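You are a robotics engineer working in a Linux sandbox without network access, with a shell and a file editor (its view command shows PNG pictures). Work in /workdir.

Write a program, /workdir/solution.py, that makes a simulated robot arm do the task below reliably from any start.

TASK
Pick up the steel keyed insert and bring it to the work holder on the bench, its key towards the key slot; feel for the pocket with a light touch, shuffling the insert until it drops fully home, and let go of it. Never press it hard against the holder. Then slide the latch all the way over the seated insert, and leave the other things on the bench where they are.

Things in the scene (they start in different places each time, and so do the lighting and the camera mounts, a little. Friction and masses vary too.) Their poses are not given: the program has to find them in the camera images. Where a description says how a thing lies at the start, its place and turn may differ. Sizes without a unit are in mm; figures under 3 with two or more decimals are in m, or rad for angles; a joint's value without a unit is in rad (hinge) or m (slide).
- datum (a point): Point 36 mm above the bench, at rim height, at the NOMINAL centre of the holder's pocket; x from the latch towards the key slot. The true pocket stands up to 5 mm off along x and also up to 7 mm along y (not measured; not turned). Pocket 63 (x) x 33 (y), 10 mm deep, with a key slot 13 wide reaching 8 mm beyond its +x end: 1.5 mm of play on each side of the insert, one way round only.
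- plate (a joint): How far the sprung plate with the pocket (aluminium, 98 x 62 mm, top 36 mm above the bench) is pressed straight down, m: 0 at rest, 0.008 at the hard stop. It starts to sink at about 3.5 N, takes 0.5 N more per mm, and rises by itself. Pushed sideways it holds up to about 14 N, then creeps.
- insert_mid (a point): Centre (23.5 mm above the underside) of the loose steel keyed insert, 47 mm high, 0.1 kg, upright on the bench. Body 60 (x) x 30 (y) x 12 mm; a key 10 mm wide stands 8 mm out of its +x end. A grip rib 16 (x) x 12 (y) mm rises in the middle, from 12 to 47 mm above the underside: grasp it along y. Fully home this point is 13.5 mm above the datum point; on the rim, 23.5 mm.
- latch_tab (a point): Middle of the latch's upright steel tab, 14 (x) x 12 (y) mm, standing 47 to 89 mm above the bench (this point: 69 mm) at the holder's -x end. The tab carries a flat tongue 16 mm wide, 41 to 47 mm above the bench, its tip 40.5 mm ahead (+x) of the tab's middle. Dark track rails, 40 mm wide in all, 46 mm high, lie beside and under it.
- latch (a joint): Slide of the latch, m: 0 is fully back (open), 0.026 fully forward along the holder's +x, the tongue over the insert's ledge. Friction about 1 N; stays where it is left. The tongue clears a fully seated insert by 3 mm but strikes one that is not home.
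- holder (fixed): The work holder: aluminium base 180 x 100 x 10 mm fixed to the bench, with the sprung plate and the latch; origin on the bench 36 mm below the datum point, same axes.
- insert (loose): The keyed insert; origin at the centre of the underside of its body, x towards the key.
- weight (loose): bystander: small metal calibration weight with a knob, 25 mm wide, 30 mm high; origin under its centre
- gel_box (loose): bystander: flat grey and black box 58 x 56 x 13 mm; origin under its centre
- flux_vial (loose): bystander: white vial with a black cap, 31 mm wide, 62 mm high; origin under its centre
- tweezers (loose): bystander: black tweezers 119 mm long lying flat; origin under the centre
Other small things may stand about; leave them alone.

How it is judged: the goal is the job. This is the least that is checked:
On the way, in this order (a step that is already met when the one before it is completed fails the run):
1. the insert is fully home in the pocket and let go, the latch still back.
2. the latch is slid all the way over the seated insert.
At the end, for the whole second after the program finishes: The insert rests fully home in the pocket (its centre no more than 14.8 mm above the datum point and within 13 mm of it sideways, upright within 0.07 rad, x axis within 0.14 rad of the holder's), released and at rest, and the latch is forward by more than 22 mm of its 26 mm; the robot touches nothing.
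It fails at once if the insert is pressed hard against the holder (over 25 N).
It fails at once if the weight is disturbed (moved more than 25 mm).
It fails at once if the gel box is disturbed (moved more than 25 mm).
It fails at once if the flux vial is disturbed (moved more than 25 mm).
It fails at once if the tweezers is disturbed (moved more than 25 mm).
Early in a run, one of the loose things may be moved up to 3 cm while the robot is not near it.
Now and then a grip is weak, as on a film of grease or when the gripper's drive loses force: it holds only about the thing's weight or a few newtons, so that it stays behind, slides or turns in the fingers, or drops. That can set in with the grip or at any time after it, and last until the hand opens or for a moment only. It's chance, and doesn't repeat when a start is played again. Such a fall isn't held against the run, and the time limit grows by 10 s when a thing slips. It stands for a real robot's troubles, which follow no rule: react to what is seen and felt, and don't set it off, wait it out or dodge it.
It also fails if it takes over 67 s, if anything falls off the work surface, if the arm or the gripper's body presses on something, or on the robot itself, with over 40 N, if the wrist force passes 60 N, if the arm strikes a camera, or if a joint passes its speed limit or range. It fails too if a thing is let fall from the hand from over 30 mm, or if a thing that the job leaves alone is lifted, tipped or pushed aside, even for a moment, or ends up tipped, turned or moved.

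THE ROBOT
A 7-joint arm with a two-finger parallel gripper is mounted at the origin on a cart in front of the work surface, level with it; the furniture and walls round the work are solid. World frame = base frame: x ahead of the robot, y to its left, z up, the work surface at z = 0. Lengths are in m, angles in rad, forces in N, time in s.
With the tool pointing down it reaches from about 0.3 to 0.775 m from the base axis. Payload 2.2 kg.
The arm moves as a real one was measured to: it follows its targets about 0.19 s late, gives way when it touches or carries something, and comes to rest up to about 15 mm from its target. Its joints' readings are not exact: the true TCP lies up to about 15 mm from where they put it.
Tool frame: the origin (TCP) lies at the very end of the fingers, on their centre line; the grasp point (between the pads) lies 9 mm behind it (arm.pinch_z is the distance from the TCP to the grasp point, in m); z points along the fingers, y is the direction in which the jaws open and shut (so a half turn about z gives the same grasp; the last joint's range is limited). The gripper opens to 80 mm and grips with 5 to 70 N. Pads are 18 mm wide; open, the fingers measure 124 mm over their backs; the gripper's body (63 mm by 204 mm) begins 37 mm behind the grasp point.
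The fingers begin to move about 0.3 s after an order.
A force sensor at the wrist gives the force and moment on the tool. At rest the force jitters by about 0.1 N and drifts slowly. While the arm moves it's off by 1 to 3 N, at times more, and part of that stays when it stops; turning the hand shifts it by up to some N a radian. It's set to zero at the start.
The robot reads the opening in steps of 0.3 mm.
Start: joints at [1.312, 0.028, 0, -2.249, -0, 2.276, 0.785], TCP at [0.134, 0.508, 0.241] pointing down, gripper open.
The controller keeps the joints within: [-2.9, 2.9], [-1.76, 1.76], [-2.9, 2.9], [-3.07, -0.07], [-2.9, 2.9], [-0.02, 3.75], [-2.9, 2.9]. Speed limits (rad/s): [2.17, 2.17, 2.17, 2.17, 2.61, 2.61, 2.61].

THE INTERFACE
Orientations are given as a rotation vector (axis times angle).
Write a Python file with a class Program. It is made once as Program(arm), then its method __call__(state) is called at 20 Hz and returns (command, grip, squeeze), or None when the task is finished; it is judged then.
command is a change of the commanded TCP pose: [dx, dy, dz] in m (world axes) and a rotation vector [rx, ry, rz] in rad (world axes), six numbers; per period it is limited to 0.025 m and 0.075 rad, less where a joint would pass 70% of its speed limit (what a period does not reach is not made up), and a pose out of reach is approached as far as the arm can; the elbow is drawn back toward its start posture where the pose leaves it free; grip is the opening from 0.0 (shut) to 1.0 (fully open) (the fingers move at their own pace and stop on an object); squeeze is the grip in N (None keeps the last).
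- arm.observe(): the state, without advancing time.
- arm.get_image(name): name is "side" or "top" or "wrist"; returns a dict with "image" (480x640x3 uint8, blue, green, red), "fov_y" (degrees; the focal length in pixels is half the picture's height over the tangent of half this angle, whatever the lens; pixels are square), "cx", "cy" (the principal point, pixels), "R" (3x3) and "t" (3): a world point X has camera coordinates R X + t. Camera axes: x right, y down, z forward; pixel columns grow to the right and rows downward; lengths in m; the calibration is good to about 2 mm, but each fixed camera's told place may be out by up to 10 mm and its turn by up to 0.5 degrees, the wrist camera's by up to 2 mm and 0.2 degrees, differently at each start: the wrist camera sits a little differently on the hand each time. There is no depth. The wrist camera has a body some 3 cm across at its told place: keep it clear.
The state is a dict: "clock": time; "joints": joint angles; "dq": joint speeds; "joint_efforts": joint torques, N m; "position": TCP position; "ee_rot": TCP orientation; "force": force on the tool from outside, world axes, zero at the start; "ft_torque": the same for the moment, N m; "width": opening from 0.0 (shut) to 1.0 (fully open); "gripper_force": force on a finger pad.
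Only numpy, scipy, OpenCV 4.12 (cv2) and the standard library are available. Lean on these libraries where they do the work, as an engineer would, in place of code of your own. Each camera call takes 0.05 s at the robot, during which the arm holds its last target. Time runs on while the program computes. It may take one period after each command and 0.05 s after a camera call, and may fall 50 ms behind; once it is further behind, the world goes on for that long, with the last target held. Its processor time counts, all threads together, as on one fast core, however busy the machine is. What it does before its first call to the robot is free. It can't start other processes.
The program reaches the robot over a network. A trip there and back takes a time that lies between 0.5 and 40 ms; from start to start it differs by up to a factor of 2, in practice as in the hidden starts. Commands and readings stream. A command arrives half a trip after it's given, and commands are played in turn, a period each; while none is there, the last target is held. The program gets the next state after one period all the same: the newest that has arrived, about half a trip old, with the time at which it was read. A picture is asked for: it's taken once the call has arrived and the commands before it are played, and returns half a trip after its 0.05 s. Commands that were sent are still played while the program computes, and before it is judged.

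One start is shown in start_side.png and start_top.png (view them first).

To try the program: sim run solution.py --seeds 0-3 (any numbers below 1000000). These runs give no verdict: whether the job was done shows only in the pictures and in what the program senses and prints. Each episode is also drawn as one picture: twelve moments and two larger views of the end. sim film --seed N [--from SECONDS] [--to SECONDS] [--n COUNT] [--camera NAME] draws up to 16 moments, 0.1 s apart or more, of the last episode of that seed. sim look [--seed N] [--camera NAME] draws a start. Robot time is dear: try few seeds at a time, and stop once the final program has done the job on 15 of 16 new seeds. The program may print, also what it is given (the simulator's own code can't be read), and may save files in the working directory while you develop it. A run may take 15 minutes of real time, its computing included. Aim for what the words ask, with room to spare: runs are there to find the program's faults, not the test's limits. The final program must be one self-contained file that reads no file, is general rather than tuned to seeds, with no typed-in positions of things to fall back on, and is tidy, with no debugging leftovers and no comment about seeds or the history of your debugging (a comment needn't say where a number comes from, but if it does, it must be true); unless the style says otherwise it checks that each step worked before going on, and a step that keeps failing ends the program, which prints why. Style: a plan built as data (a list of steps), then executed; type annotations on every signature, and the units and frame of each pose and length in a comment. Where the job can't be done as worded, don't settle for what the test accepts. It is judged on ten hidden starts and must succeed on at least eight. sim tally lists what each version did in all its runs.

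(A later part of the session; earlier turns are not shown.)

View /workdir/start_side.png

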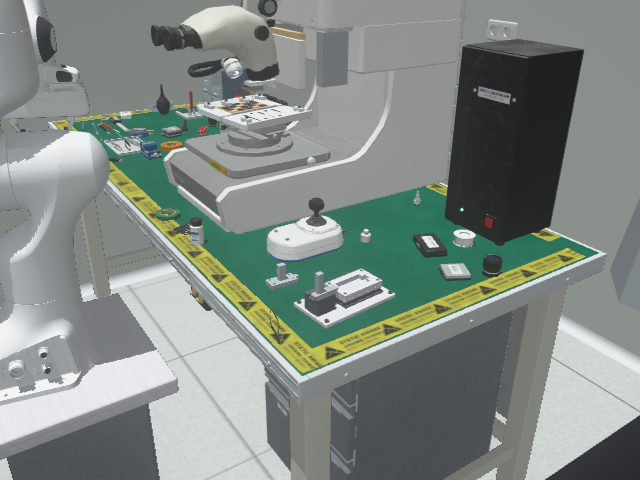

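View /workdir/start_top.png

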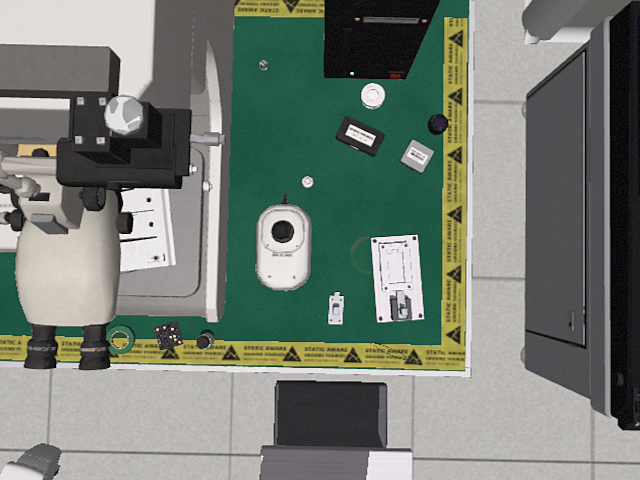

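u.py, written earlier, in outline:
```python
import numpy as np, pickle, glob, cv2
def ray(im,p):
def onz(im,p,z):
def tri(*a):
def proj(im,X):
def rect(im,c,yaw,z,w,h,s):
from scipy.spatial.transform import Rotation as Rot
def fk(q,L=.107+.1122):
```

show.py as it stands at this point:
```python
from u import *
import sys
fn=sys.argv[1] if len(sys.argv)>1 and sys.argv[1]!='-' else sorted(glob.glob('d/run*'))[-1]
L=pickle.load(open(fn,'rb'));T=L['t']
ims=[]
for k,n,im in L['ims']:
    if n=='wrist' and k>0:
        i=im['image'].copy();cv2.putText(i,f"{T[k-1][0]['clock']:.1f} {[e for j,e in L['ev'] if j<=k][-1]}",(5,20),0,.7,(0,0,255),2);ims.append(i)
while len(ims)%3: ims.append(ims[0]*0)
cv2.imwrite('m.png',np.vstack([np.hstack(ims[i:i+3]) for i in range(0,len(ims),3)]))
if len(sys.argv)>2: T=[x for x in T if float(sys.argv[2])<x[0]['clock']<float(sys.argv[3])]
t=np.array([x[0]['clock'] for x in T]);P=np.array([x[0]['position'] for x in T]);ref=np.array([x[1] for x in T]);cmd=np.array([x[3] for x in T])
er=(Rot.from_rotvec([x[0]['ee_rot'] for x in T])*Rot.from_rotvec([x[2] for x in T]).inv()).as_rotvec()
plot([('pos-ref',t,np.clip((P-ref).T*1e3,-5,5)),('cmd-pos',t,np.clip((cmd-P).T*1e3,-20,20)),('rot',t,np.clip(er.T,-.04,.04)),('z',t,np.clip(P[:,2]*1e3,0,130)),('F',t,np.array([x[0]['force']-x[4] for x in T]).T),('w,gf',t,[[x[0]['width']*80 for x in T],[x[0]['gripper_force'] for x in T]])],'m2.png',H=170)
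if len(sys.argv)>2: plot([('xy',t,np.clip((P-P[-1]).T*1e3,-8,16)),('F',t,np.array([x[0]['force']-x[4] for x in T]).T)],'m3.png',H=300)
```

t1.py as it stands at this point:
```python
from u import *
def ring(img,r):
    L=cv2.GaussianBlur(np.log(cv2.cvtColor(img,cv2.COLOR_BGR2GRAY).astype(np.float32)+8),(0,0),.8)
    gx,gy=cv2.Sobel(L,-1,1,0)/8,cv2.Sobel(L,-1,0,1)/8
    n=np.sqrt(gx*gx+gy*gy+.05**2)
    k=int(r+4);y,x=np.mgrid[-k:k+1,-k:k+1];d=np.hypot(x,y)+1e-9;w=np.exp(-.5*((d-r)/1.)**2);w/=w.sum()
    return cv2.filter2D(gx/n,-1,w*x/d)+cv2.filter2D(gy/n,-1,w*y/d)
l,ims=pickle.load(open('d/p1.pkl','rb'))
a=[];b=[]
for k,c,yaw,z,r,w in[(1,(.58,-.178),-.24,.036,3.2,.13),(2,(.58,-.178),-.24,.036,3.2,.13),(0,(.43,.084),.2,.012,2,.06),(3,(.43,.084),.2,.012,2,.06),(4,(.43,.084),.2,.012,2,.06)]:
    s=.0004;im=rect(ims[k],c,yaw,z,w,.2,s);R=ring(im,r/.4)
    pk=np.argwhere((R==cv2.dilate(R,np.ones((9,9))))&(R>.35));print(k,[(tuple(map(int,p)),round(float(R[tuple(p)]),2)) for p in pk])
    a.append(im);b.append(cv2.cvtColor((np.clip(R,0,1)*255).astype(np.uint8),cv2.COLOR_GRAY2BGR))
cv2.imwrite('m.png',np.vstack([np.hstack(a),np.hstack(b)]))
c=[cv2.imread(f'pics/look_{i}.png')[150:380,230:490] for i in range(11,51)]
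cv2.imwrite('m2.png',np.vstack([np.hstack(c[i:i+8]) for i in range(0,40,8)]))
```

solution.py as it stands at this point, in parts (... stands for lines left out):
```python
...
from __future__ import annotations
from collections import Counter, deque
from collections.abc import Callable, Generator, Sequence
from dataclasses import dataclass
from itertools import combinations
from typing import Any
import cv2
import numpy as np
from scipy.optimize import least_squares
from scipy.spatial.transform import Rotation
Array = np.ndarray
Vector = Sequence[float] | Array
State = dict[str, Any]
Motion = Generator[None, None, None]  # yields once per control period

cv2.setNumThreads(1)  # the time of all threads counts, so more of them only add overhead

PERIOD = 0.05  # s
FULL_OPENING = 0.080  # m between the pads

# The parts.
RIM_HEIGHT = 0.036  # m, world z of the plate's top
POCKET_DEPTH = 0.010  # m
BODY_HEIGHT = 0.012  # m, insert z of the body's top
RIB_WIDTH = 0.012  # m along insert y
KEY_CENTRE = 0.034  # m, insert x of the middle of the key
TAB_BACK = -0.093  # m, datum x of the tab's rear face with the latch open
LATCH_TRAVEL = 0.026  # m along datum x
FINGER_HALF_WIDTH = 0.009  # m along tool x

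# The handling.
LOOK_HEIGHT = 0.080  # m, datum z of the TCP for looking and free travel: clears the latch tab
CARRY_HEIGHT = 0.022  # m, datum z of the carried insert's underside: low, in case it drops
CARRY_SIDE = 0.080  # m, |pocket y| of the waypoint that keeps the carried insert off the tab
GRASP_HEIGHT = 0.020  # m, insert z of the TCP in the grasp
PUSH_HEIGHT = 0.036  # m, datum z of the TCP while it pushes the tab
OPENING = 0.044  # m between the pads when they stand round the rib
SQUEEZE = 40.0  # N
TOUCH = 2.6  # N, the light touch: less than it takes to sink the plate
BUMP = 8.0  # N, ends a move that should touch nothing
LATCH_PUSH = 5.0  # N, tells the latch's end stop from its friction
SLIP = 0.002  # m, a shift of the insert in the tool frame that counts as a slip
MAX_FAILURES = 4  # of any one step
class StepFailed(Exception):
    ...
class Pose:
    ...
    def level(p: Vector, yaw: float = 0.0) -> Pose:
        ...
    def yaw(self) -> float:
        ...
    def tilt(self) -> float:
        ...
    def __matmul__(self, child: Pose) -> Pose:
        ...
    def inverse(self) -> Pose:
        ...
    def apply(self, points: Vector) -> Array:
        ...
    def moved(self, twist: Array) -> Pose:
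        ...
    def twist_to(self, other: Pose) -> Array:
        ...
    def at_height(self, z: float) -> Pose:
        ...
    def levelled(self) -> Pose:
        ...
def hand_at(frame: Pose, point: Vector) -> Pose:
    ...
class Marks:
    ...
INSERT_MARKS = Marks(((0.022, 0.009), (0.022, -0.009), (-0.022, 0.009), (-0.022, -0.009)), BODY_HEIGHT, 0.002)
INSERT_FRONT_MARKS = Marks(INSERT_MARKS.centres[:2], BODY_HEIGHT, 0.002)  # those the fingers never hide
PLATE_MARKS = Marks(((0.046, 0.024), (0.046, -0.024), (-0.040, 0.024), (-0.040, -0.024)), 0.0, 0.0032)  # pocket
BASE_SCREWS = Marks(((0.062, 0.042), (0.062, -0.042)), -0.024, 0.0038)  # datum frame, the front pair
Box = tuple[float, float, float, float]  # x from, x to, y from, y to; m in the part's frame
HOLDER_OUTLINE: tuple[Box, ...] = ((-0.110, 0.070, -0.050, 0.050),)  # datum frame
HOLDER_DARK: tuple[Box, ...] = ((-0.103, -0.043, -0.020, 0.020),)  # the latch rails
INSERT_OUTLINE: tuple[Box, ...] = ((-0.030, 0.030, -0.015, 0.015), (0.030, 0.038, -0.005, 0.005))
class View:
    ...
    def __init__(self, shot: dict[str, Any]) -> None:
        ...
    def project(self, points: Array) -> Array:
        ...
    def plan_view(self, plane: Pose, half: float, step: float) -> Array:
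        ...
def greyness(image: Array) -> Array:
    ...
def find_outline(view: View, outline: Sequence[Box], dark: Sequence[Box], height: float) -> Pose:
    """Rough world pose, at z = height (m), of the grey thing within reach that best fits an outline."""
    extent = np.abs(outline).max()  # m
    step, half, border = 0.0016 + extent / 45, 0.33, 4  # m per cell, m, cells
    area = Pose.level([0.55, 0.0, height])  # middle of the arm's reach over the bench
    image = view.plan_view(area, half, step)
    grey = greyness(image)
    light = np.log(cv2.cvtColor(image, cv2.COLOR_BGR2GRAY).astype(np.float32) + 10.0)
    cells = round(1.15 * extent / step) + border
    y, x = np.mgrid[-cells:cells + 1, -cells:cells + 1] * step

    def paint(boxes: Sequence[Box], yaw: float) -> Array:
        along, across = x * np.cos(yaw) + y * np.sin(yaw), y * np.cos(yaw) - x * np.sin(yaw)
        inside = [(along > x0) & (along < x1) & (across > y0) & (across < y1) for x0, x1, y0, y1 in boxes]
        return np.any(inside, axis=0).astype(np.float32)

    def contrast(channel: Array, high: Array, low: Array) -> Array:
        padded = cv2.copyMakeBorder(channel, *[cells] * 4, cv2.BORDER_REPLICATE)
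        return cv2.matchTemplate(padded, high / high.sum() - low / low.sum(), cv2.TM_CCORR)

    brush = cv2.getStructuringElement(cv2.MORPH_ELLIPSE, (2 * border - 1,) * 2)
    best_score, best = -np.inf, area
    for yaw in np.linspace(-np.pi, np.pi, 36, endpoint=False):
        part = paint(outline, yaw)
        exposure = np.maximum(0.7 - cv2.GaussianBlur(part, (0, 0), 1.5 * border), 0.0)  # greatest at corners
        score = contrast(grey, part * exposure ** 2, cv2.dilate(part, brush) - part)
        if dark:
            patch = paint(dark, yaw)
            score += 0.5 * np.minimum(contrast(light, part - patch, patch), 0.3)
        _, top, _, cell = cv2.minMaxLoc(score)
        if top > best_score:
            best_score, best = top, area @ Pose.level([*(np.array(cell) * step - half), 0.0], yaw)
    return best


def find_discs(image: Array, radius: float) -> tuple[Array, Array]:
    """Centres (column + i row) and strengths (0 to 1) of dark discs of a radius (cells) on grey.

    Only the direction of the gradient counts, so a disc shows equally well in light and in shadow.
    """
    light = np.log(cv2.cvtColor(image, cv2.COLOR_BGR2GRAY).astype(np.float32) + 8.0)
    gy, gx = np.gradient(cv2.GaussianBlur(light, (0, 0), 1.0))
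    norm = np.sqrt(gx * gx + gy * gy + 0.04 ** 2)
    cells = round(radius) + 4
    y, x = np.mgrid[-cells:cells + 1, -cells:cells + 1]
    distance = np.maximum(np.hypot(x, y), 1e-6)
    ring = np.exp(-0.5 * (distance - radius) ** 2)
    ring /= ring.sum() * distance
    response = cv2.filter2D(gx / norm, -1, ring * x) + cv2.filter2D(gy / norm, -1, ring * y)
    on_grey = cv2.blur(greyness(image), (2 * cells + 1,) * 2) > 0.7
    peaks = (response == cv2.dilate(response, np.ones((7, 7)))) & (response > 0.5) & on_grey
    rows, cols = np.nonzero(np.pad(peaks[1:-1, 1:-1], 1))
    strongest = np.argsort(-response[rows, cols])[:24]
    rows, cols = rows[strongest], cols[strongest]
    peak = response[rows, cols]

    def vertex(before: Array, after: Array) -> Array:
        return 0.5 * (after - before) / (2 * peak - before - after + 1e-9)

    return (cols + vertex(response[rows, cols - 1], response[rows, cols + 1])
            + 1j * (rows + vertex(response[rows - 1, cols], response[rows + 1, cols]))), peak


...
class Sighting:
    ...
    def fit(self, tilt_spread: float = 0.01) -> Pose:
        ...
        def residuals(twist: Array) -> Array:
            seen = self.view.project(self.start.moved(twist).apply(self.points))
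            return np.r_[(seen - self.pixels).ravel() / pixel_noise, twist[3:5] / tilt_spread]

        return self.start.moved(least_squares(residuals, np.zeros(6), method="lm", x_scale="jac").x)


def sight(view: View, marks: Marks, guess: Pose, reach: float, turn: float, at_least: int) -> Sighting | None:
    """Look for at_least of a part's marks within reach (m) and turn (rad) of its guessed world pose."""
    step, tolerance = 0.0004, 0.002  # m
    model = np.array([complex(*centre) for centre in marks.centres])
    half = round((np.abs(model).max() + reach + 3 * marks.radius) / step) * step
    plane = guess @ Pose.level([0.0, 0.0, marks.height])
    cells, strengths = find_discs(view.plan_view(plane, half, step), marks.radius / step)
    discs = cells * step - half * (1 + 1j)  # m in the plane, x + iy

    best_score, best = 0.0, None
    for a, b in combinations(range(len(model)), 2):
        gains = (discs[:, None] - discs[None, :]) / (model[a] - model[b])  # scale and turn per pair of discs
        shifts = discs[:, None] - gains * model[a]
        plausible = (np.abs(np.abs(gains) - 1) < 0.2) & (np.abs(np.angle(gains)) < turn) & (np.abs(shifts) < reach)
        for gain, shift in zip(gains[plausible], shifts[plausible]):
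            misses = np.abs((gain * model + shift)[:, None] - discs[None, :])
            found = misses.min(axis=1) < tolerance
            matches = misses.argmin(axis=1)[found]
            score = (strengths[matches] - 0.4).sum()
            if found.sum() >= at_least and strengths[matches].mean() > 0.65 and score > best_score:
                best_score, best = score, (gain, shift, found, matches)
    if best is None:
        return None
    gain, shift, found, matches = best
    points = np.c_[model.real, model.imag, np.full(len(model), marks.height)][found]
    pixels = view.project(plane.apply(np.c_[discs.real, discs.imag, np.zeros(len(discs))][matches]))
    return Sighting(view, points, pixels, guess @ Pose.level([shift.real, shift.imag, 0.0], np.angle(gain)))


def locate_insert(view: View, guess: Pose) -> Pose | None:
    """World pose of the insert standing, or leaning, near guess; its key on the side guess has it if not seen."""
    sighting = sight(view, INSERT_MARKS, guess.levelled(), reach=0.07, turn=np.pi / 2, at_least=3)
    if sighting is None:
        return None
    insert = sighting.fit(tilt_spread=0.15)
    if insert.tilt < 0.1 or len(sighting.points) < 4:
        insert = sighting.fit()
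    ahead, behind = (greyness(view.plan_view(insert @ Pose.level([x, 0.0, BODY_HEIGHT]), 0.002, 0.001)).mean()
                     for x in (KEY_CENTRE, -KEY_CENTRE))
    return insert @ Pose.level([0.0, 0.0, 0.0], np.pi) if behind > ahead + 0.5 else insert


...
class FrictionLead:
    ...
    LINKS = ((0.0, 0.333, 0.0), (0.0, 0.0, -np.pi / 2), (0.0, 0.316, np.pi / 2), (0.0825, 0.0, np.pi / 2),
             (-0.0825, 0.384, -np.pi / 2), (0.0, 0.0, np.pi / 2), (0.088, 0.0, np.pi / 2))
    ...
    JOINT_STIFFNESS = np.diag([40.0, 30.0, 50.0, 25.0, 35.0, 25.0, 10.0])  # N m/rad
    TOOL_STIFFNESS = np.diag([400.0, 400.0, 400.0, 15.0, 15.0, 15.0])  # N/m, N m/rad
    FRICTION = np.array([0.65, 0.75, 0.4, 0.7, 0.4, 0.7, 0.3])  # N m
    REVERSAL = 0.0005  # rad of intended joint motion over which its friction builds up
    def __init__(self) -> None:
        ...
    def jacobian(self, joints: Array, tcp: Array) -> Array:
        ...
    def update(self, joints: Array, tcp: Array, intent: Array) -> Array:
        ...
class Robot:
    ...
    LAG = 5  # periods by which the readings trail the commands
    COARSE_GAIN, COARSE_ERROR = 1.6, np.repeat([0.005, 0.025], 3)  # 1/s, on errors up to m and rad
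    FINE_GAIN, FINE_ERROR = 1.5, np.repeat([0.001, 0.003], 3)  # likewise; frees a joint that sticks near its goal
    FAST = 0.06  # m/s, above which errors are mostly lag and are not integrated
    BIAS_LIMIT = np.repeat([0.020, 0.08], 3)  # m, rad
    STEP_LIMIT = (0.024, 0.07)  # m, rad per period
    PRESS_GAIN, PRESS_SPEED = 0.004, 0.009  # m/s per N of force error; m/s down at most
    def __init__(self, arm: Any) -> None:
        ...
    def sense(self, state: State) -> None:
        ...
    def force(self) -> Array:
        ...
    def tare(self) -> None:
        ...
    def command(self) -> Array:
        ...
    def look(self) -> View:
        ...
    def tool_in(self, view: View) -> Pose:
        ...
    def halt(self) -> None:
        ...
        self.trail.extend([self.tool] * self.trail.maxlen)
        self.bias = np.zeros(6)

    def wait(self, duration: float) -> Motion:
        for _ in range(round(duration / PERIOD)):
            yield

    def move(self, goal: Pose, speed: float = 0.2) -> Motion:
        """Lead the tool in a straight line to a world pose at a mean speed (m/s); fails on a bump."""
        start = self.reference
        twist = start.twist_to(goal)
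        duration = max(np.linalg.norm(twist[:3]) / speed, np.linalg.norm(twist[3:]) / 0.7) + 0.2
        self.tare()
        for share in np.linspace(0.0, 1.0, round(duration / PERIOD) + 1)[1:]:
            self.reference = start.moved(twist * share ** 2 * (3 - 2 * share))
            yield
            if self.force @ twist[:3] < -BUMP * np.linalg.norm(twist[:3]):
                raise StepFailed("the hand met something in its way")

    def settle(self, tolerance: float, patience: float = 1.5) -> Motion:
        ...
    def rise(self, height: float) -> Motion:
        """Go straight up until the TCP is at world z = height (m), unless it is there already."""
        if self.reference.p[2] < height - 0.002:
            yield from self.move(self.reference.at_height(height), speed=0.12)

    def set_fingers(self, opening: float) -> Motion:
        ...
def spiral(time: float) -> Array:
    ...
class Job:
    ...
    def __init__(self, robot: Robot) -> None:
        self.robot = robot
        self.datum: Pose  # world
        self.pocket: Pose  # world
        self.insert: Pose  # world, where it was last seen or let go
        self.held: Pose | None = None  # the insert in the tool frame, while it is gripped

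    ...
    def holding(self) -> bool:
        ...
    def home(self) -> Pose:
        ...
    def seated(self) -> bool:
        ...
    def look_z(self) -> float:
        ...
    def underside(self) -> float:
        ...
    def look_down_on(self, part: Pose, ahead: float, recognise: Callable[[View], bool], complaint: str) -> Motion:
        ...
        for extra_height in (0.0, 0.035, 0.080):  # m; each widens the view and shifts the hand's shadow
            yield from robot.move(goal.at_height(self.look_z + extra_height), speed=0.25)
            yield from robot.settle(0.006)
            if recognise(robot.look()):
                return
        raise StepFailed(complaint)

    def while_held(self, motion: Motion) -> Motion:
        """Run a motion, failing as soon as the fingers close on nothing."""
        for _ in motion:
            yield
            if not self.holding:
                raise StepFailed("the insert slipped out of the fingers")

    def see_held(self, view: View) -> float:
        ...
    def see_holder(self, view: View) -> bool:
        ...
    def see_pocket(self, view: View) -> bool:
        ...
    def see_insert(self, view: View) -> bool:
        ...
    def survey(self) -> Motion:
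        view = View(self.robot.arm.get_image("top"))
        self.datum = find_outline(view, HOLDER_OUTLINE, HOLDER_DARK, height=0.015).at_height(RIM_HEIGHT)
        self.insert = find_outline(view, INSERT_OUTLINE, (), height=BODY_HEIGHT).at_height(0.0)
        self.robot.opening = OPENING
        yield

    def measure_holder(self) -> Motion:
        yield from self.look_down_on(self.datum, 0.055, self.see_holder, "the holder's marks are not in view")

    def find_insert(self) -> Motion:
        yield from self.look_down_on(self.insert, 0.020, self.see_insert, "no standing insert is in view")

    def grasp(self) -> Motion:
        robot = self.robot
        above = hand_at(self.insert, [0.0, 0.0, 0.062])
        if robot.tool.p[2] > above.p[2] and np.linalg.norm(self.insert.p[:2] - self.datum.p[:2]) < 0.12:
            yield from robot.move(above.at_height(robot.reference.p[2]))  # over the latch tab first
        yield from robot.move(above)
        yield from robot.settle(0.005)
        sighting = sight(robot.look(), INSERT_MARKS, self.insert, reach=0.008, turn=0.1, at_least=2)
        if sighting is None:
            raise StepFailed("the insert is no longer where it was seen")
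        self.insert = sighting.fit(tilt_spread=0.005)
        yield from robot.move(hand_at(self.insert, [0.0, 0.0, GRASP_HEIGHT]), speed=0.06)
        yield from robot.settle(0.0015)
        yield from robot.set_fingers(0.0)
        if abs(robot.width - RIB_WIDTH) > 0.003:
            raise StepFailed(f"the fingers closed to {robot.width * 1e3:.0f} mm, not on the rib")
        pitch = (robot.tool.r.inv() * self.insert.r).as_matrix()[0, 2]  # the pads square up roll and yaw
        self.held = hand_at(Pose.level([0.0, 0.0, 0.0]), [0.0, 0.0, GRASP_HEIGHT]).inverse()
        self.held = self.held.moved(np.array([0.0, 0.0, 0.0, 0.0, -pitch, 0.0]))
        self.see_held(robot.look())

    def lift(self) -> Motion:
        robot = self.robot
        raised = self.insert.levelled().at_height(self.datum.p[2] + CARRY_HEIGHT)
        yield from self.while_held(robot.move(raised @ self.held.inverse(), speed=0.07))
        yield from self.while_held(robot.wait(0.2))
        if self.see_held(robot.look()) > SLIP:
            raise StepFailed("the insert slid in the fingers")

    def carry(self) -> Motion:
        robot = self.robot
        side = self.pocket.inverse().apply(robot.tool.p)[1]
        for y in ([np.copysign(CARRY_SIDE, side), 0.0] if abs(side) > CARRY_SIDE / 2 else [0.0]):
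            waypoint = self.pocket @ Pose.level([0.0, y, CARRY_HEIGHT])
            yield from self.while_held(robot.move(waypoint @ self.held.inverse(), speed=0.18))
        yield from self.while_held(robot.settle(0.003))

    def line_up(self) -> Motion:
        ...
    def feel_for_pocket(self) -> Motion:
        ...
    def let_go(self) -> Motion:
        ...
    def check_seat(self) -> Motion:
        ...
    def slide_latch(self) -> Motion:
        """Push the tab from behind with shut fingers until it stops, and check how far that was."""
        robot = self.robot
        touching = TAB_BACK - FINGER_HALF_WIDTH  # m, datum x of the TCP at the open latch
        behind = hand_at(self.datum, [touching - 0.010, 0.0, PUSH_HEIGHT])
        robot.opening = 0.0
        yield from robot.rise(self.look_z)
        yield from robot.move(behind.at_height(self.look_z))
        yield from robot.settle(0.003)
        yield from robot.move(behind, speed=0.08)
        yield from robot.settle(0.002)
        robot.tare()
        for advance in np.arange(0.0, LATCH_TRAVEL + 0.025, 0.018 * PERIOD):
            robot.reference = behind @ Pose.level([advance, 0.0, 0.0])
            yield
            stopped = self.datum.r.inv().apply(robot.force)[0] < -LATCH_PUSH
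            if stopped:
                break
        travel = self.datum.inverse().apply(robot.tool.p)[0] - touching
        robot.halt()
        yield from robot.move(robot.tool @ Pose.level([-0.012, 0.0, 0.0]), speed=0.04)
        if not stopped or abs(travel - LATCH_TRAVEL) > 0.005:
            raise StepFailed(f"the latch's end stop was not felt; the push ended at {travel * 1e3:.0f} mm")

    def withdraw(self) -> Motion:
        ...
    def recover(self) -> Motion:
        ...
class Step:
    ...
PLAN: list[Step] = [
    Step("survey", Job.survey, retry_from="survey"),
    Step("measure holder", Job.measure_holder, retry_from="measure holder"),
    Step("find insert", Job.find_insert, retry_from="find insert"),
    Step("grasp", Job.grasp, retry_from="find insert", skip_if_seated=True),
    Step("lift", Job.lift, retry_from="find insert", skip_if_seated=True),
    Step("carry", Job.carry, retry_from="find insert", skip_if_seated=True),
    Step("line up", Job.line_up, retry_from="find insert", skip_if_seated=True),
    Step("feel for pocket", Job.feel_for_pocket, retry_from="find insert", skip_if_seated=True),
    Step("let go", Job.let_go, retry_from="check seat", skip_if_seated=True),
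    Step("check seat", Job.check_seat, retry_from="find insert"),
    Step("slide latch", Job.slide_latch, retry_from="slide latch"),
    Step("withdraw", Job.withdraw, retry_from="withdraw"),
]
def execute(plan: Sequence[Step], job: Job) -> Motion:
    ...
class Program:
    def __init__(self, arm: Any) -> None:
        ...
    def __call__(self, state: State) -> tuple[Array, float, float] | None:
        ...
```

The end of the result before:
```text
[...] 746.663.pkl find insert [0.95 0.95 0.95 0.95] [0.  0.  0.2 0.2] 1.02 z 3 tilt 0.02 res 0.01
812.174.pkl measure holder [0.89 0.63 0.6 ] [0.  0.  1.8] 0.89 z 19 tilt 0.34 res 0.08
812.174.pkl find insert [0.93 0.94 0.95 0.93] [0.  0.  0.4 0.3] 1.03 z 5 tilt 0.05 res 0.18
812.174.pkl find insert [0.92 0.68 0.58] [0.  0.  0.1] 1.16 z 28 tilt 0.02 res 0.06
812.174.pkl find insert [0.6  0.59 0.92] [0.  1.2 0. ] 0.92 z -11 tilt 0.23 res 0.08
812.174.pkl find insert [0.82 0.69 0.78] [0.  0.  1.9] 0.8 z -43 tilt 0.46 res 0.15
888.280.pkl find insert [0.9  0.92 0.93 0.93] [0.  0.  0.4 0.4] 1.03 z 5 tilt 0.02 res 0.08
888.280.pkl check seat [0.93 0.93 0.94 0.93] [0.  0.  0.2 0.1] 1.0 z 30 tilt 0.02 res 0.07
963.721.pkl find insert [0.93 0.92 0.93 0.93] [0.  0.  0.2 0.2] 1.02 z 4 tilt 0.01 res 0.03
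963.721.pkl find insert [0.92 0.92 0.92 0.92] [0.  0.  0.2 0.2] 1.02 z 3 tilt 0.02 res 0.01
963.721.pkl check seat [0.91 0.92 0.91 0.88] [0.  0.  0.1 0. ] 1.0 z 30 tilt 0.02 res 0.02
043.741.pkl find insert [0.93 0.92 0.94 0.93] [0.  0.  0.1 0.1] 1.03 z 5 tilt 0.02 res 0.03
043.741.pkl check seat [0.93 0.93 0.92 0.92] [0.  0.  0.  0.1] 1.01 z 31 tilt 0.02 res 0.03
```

```bash
cd /workdir; python3 - <<'E'
s=open('solution.py').read()
def rep(a,b):
    global s
    assert s.count(a)>=1,a
    s=s.replace(a,b)
rep('''def sight(view: View, marks: Marks, guess: Pose, reach: float, turn: float, at_least: int) -> Sighting | None:
    """Look for at_least of a part's marks within reach (m) and turn (rad) of its guessed world pose."""
    step, tolerance = 0.0004, 0.002  # m
''','''def sight(view: View, marks: Marks, guess: Pose, reach: float, turn: float, at_least: int) -> Sighting | None:
    """Look for at_least of a part's marks within reach (m) and turn (rad) of its guessed world pose."""
    step, tolerance = 0.0004, 0.002  # m
    clear_enough = 0.8 if reach > 0.05 else 0.68  # mean strength; a wide search meets more look-alikes
''')
rep("strengths[matches].mean() > 0.65","strengths[matches].mean() > clear_enough")
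rep("reach=0.07, turn=np.pi / 2","reach=0.09, turn=np.pi / 2")
rep("insert.tilt < 0.1 or","insert.tilt < 0.12 or")
rep('''def find_discs''','''def find_furniture(view: View) -> Array:
    """World points (m) along the outlines of the large grey things that stand on the mat."""
    step, half = 0.003, 0.45  # m per cell, m
    area = Pose.level([WORK_RADIUS, 0.0, 0.0])
    grey = (greyness(view.plan_view(area, half, step)) > 0.5).astype(np.uint8)
    brush = np.ones((5, 5), np.uint8)

    def regions(mask: Array) -> list[Array]:
        cleaned = cv2.morphologyEx(mask, cv2.MORPH_OPEN, brush)
        return sorted(cv2.findContours(cleaned, cv2.RETR_EXTERNAL, cv2.CHAIN_APPROX_NONE)[0], key=cv2.contourArea)

    bench = np.zeros_like(grey)
    cv2.fillConvexPoly(bench, cv2.convexHull(regions(1 - grey)[-1]), 1)
    on_bench = grey & cv2.erode(bench, brush, iterations=3)
    large = [outline[:, 0] for outline in regions(on_bench) if np.ptp(outline, axis=0).max() * step > 0.25]
    cells = np.vstack([np.empty((0, 2)), *large])
    return area.apply(np.c_[cells * step - half, np.zeros(len(cells))])


def find_discs''')
rep("area = Pose.level([0.55, 0.0, height])  # middle of the arm's reach over the bench","area = Pose.level([WORK_RADIUS, 0.0, height])")
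rep('''FULL_OPENING = 0.080  # m between the pads
''','''
# The robot.
WORK_RADIUS = 0.55  # m, world x of the middle of the arm's reach
FULL_OPENING = 0.080  # m between the pads
FINGER_HALF_WIDTH = 0.009  # m along tool x
HAND_HALF_SIZE = (0.032, 0.102)  # m along tool x and y, of the gripper's body
''')
rep('''LATCH_TRAVEL = 0.026  # m along datum x
FINGER_HALF_WIDTH = 0.009  # m along tool x
''','''LATCH_TRAVEL = 0.026  # m along datum x
''')
rep("GRASP_HEIGHT = 0.020","GRASP_HEIGHT = 0.026")
rep('''SQUEEZE =''','''HAND_ROOM = 0.012  # m wanted between the gripper's body and furniture
SQUEEZE =''')
rep('''        self.held: Pose | None''','''        self.furniture: Array  # m, world points on its outline
        self.held: Pose | None''')
rep('''        self.robot.opening = OPENING
        yield
''','''        self.furniture = find_furniture(view)
        self.robot.opening = OPENING
        yield
''')
rep('''        yield from self.look_down_on(self.datum, 0.055, self.see_holder, "the holder's marks are not in view")
''','''        rough = self.datum
        yield from self.look_down_on(rough, 0.055, self.see_holder, "the holder's marks are not in view")
        self.furniture += self.datum.p - rough.p  # the top camera was out by as much for everything
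''')
a=s.index("    def grasp(");b=s.index("        yield from robot.set_fingers(0.0)")
s=s[:a]+'''    def grasp(self) -> Motion:
        """Grip the rib. Beside furniture the jaws stand off-centre, and draw the insert clear as they close."""
        robot = self.robot
        side = self.room_for_hand()
        robot.opening = min(OPENING + 2 * abs(side), FULL_OPENING)
        above = hand_at(self.insert, [0.0, side, 0.065])
        if np.linalg.norm(self.insert.p[:2] - self.datum.p[:2]) < 0.12:  # keep over the latch tab
            yield from robot.move(above.at_height(max(above.p[2], self.look_z)))
        yield from robot.move(above, speed=0.12)
        yield from robot.settle(0.005)
        sighting = sight(robot.look(), INSERT_MARKS, self.insert, reach=0.008, turn=0.1, at_least=2)
        if sighting is None:
            raise StepFailed("the insert is no longer where it was seen")
        self.insert = sighting.fit(tilt_spread=0.005)
        yield from robot.move(hand_at(self.insert, [0.0, side, GRASP_HEIGHT]), speed=0.04)
        yield from robot.settle(0.002, patience=1.0)
'''+s[b:]
rep('''        self.see_held(robot.look())

    def lift''','''        self.see_held(robot.look())
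        self.insert = robot.tool @ self.held

    def lift''')
rep('''    def while_held''','''    def room_for_hand(self) -> float:
        """The least shift along insert y (m) that gives the gripper's body room, within the jaws' span."""
        most = (FULL_OPENING - RIB_WIDTH) / 2 - 0.006
        points = self.insert.levelled().inverse().apply(self.furniture)[:, :2]

        def room(side: float) -> float:
            gaps = np.maximum(np.abs(points - [0.0, side]) - HAND_HALF_SIZE, 0.0)
            return np.linalg.norm(gaps, axis=1).min(initial=HAND_ROOM)

        sides = sorted(np.linspace(-most, most, 15), key=abs)
        if max(map(room, sides)) > 0.0:
            return float(max(sides, key=room))
        return float(np.copysign(most, -points[np.linalg.norm(points, axis=1).argmin(), 1]))

    def while_held''')
rep('''    def move(self, goal: Pose, speed: float = 0.2) -> Motion:
        """Lead the tool in a straight line to a world pose at a mean speed (m/s); fails on a bump."""''','''    def move(self, goal: Pose, speed: float = 0.15, guarded: bool = True) -> Motion:
        """Lead the tool straight to a world pose at a mean speed (m/s); if guarded, fail on a bump."""''')
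rep("if self.force @ twist[:3] < -BUMP * np.linalg.norm(twist[:3]):","if guarded and np.linalg.norm(self.force) > BUMP:")
rep("self.move(self.reference.at_height(height), speed=0.12)","self.move(self.reference.at_height(height), speed=0.12, guarded=False)")
rep("Pose.level([-0.012, 0.0, 0.0]), speed=0.04)","Pose.level([-0.012, 0.0, 0.0]), speed=0.04, guarded=False)")
rep("self.held.inverse(), speed=0.07))","self.held.inverse(), speed=0.06, guarded=False))")
rep("self.held.inverse(), speed=0.18))","self.held.inverse(), speed=0.13))")
open('solution.py','w').write(s)
E
cat > t6.py <<'E'
from u import *
import solution as S, time
o=pickle.load(open(glob.glob('d/start*')[0],'rb'));c=[]
for i in list(range(1,9))+list(range(11,51)):
    sh=dict(o['top']);sh['image']=cv2.imread(f'pics/look_{i}.png');v=S.View(sh);t=time.process_time()
    j=S.Job(None);j.furniture=S.find_furniture(v);t=time.process_time()-t;j.insert=S.find_outline(v,S.INSERT_OUTLINE,(),.012)
    im=sh['image'].copy()
    for p in v.project(j.furniture).round().astype(int): cv2.circle(im,tuple(p),1,(0,0,255),-1)
    sd=j.room_for_hand();cv2.polylines(im,[v.project(j.insert.apply([[a*.032,sd+b*.102,-.012] for a,b in((1,1),(1,-1),(-1,-1),(-1,1))])).round().astype(np.int32)],True,(255,255,0))
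    cv2.putText(im,f'{sd*1e3:.0f}',(300,160),0,.8,(0,255,255),2)
    c.append(cv2.resize(im[100:390,130:490],None,fx=.66,fy=.66,interpolation=cv2.INTER_AREA))
print(t);cv2.imwrite('m.png',np.vstack([np.hstack(c[i:i+8]) for i in range(0,48,8)]))
E
python3 t6.py
```

View /workdir/m.png

```text
0.006663632000000419
```

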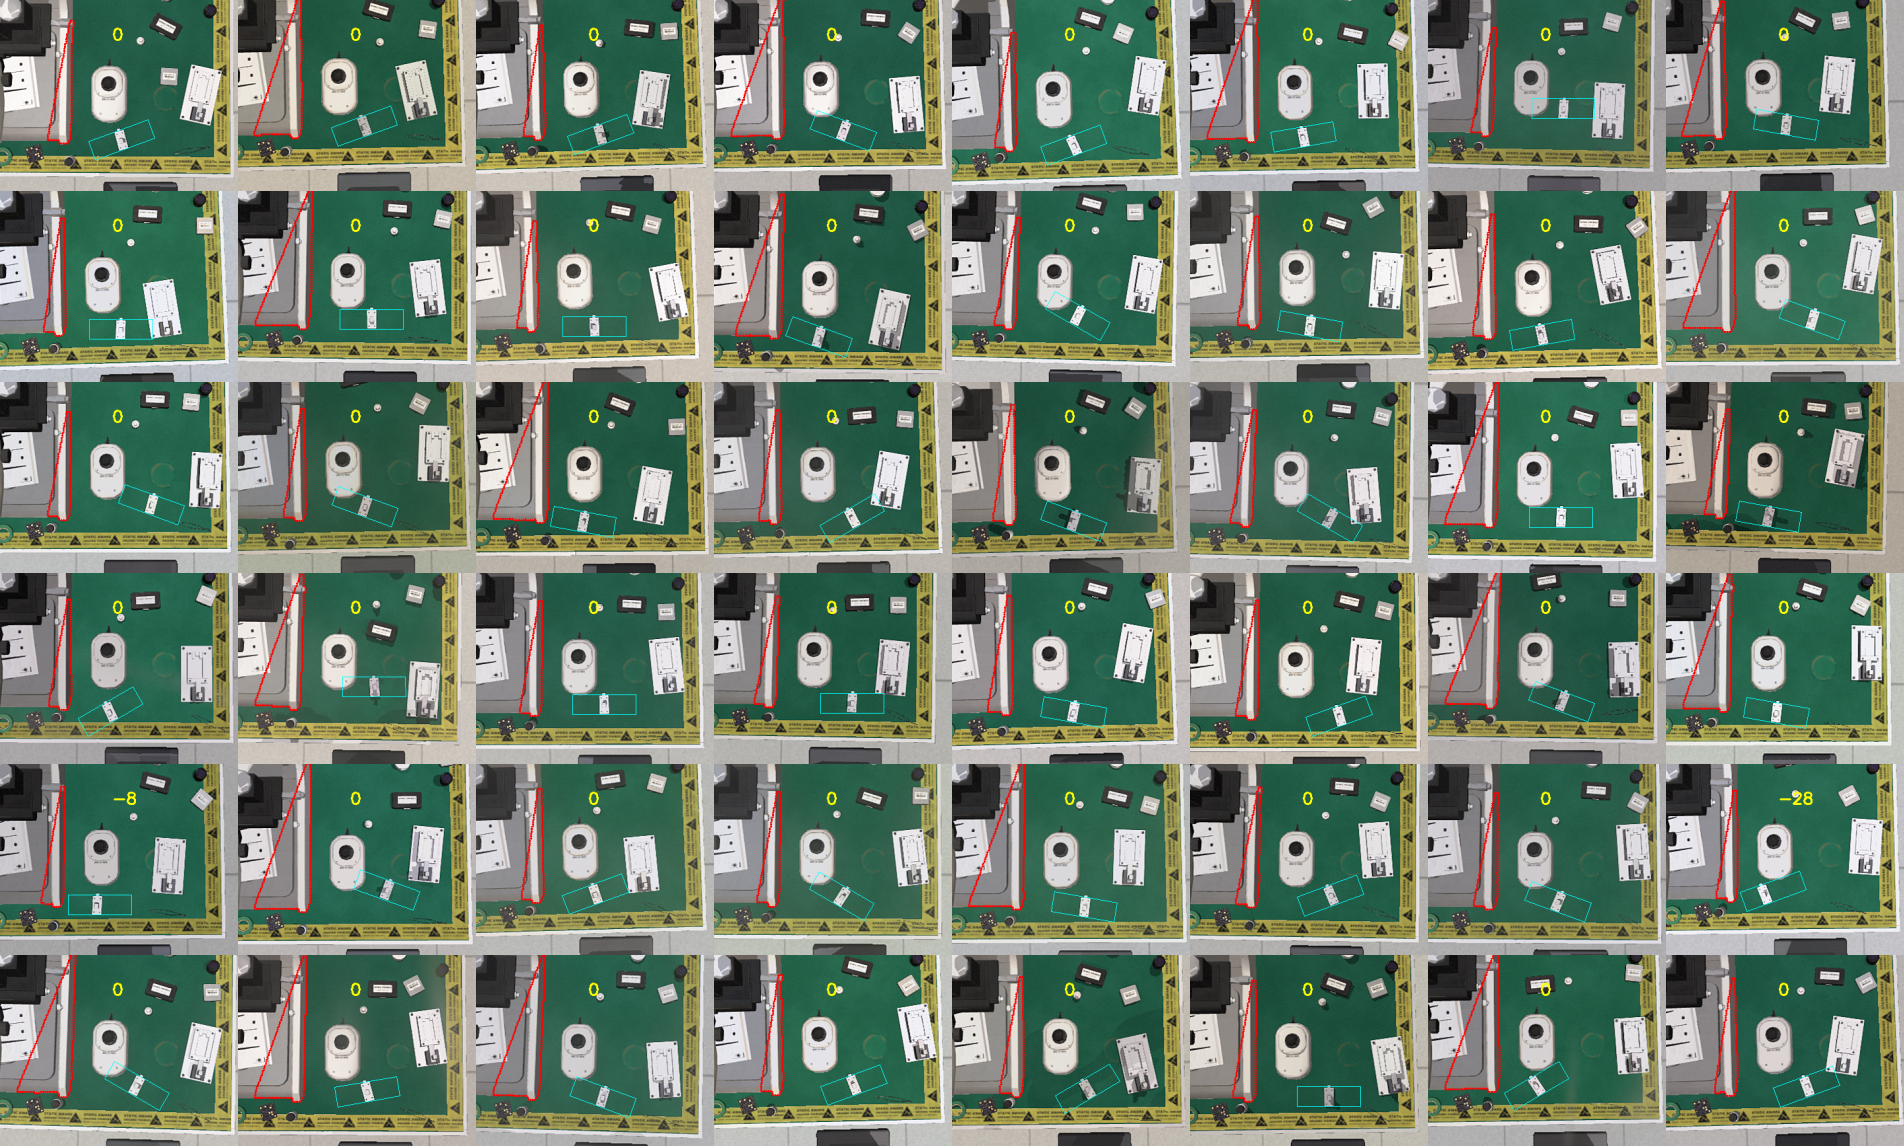

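```bash
cd /workdir; python3 - <<'E'
s=open('solution.py').read()
def rep(a,b):
    global s
    assert s.count(a)>=1,a
    s=s.replace(a,b)
rep("step > 0.25]","step > 0.3]")
rep("        points = self.insert.levelled().inverse().apply(self.furniture)[:, :2]\n","""        tab = self.datum.apply([[TAB_BACK + x, y, 0.0] for x in (0.0, TAB_SIZE[0]) for y in (-0.006, 0.006)])
        points = self.insert.levelled().inverse().apply(np.vstack([self.furniture, tab]))[:, :2]
""")
rep("""[[TAB_BACK + x, y, 0.0] for x in (0.0, TAB_SIZE[0]) for y in (-0.006, 0.006)])""","""TAB_CORNERS)""")
rep("LATCH_TRAVEL = ","TAB_CORNERS = [(TAB_BACK + x, y, 0.0) for x in (0.0, 0.014) for y in (-0.006, 0.006)]  # m, datum frame, in plan\nLATCH_TRAVEL = ")
rep("between the gripper's body and furniture","between the gripper's body and furniture or the latch tab")
rep("Beside furniture the jaws","In a tight spot the jaws")
open('solution.py','w').write(s)
E
cat solution.py hooks.py > dev.py; sim run dev.py --seeds 11; python3 show.py;  sim run dev.py --seeds 39
```

View /workdir/m2.png

View /workdir/m.png

```text
seed 11: ran (29.84 s, 0.38 s of it while the program computed)
  peaks (forces smoothed over 0.04 s; joint_speed as a share of its limit): {'wrist_N': 8.14, 'joint_speed': 0.39}
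  printed:
      0.3 survey [ 486.93 -103.51   36.  ] y-0.175 t0.000 [405.78 124.67   0.  ] y-0.349 t0.000
      3.5 measure holder [ 495.28 -104.21   38.43] y-0.194 t0.000 off [-6.83  6.9   0.  ]
      5.4 find insert [415.3  148.64   2.44] y-0.240 t0.001
     10.0 grasp [-1.26  0.76 24.23] y0.002 t0.003 w11.6
     11.4 lift [-1.32  0.75 24.32] y0.003 t0.003 w11.6
     15.2 line up [-1.27  1.59 28.05] y-0.000 t0.003 F[-0.17  0.04  0.23] held [-1.31  0.72 24.28]
     18.7 feel for pocket [ 0.8  -0.21 -0.54] y0.005 t0.002 F[-0.41  0.16  2.38] held [-1.31  0.72 24.28]
     21.2 check seat [ 0.84 -1.33 -0.15] y0.004 t0.001
     27.6 slide latch 25.898525113987457
    Done: the insert is home and the latch is over it
    d/run_1799220270.460.pkl
seed 11 drawn, picture: /workdir/pics/film_20_11.png
1 run
seed 39: ran (29.92 s, 0.33 s of it while the program computed)
  peaks (forces smoothed over 0.04 s; joint_speed as a share of its limit): {'wrist_N': 7.39, 'joint_speed': 0.34}
  printed:
      0.2 survey [ 604.22 -180.36   36.  ] y-0.175 t0.000 [435.11 151.56   0.  ] y0.349 t0.000
      4.0 measure holder [ 604.63 -181.39   40.42] y-0.073 t0.000 off [-2.83  5.12  0.  ]
      6.3 find insert [442.86 123.78   2.8 ] y0.378 t0.001
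     10.5 grasp [-1.04  1.17 24.19] y0.001 t0.002 w11.6
     11.9 lift [-1.05  1.18 24.21] y0.000 t0.002 w11.6
     16.3 line up [-0.17  2.43 27.21] y-0.000 t0.008 F[-0.29 -0.17 -0.06] held [-1.08  1.18 24.33]
     19.7 feel for pocket [ 0.56 -0.13 -0.53] y0.000 t0.002 F[0.01 0.17 2.02] held [-1.08  1.18 24.33]
     22.3 check seat [ 0.57 -1.28 -0.03] y-0.005 t0.001
     27.7 slide latch 23.829363470475062
    Done: the insert is home and the latch is over it
    d/run_1799220330.461.pkl
seed 39 drawn, picture: /workdir/pics/film_21_39.png
1 run
```

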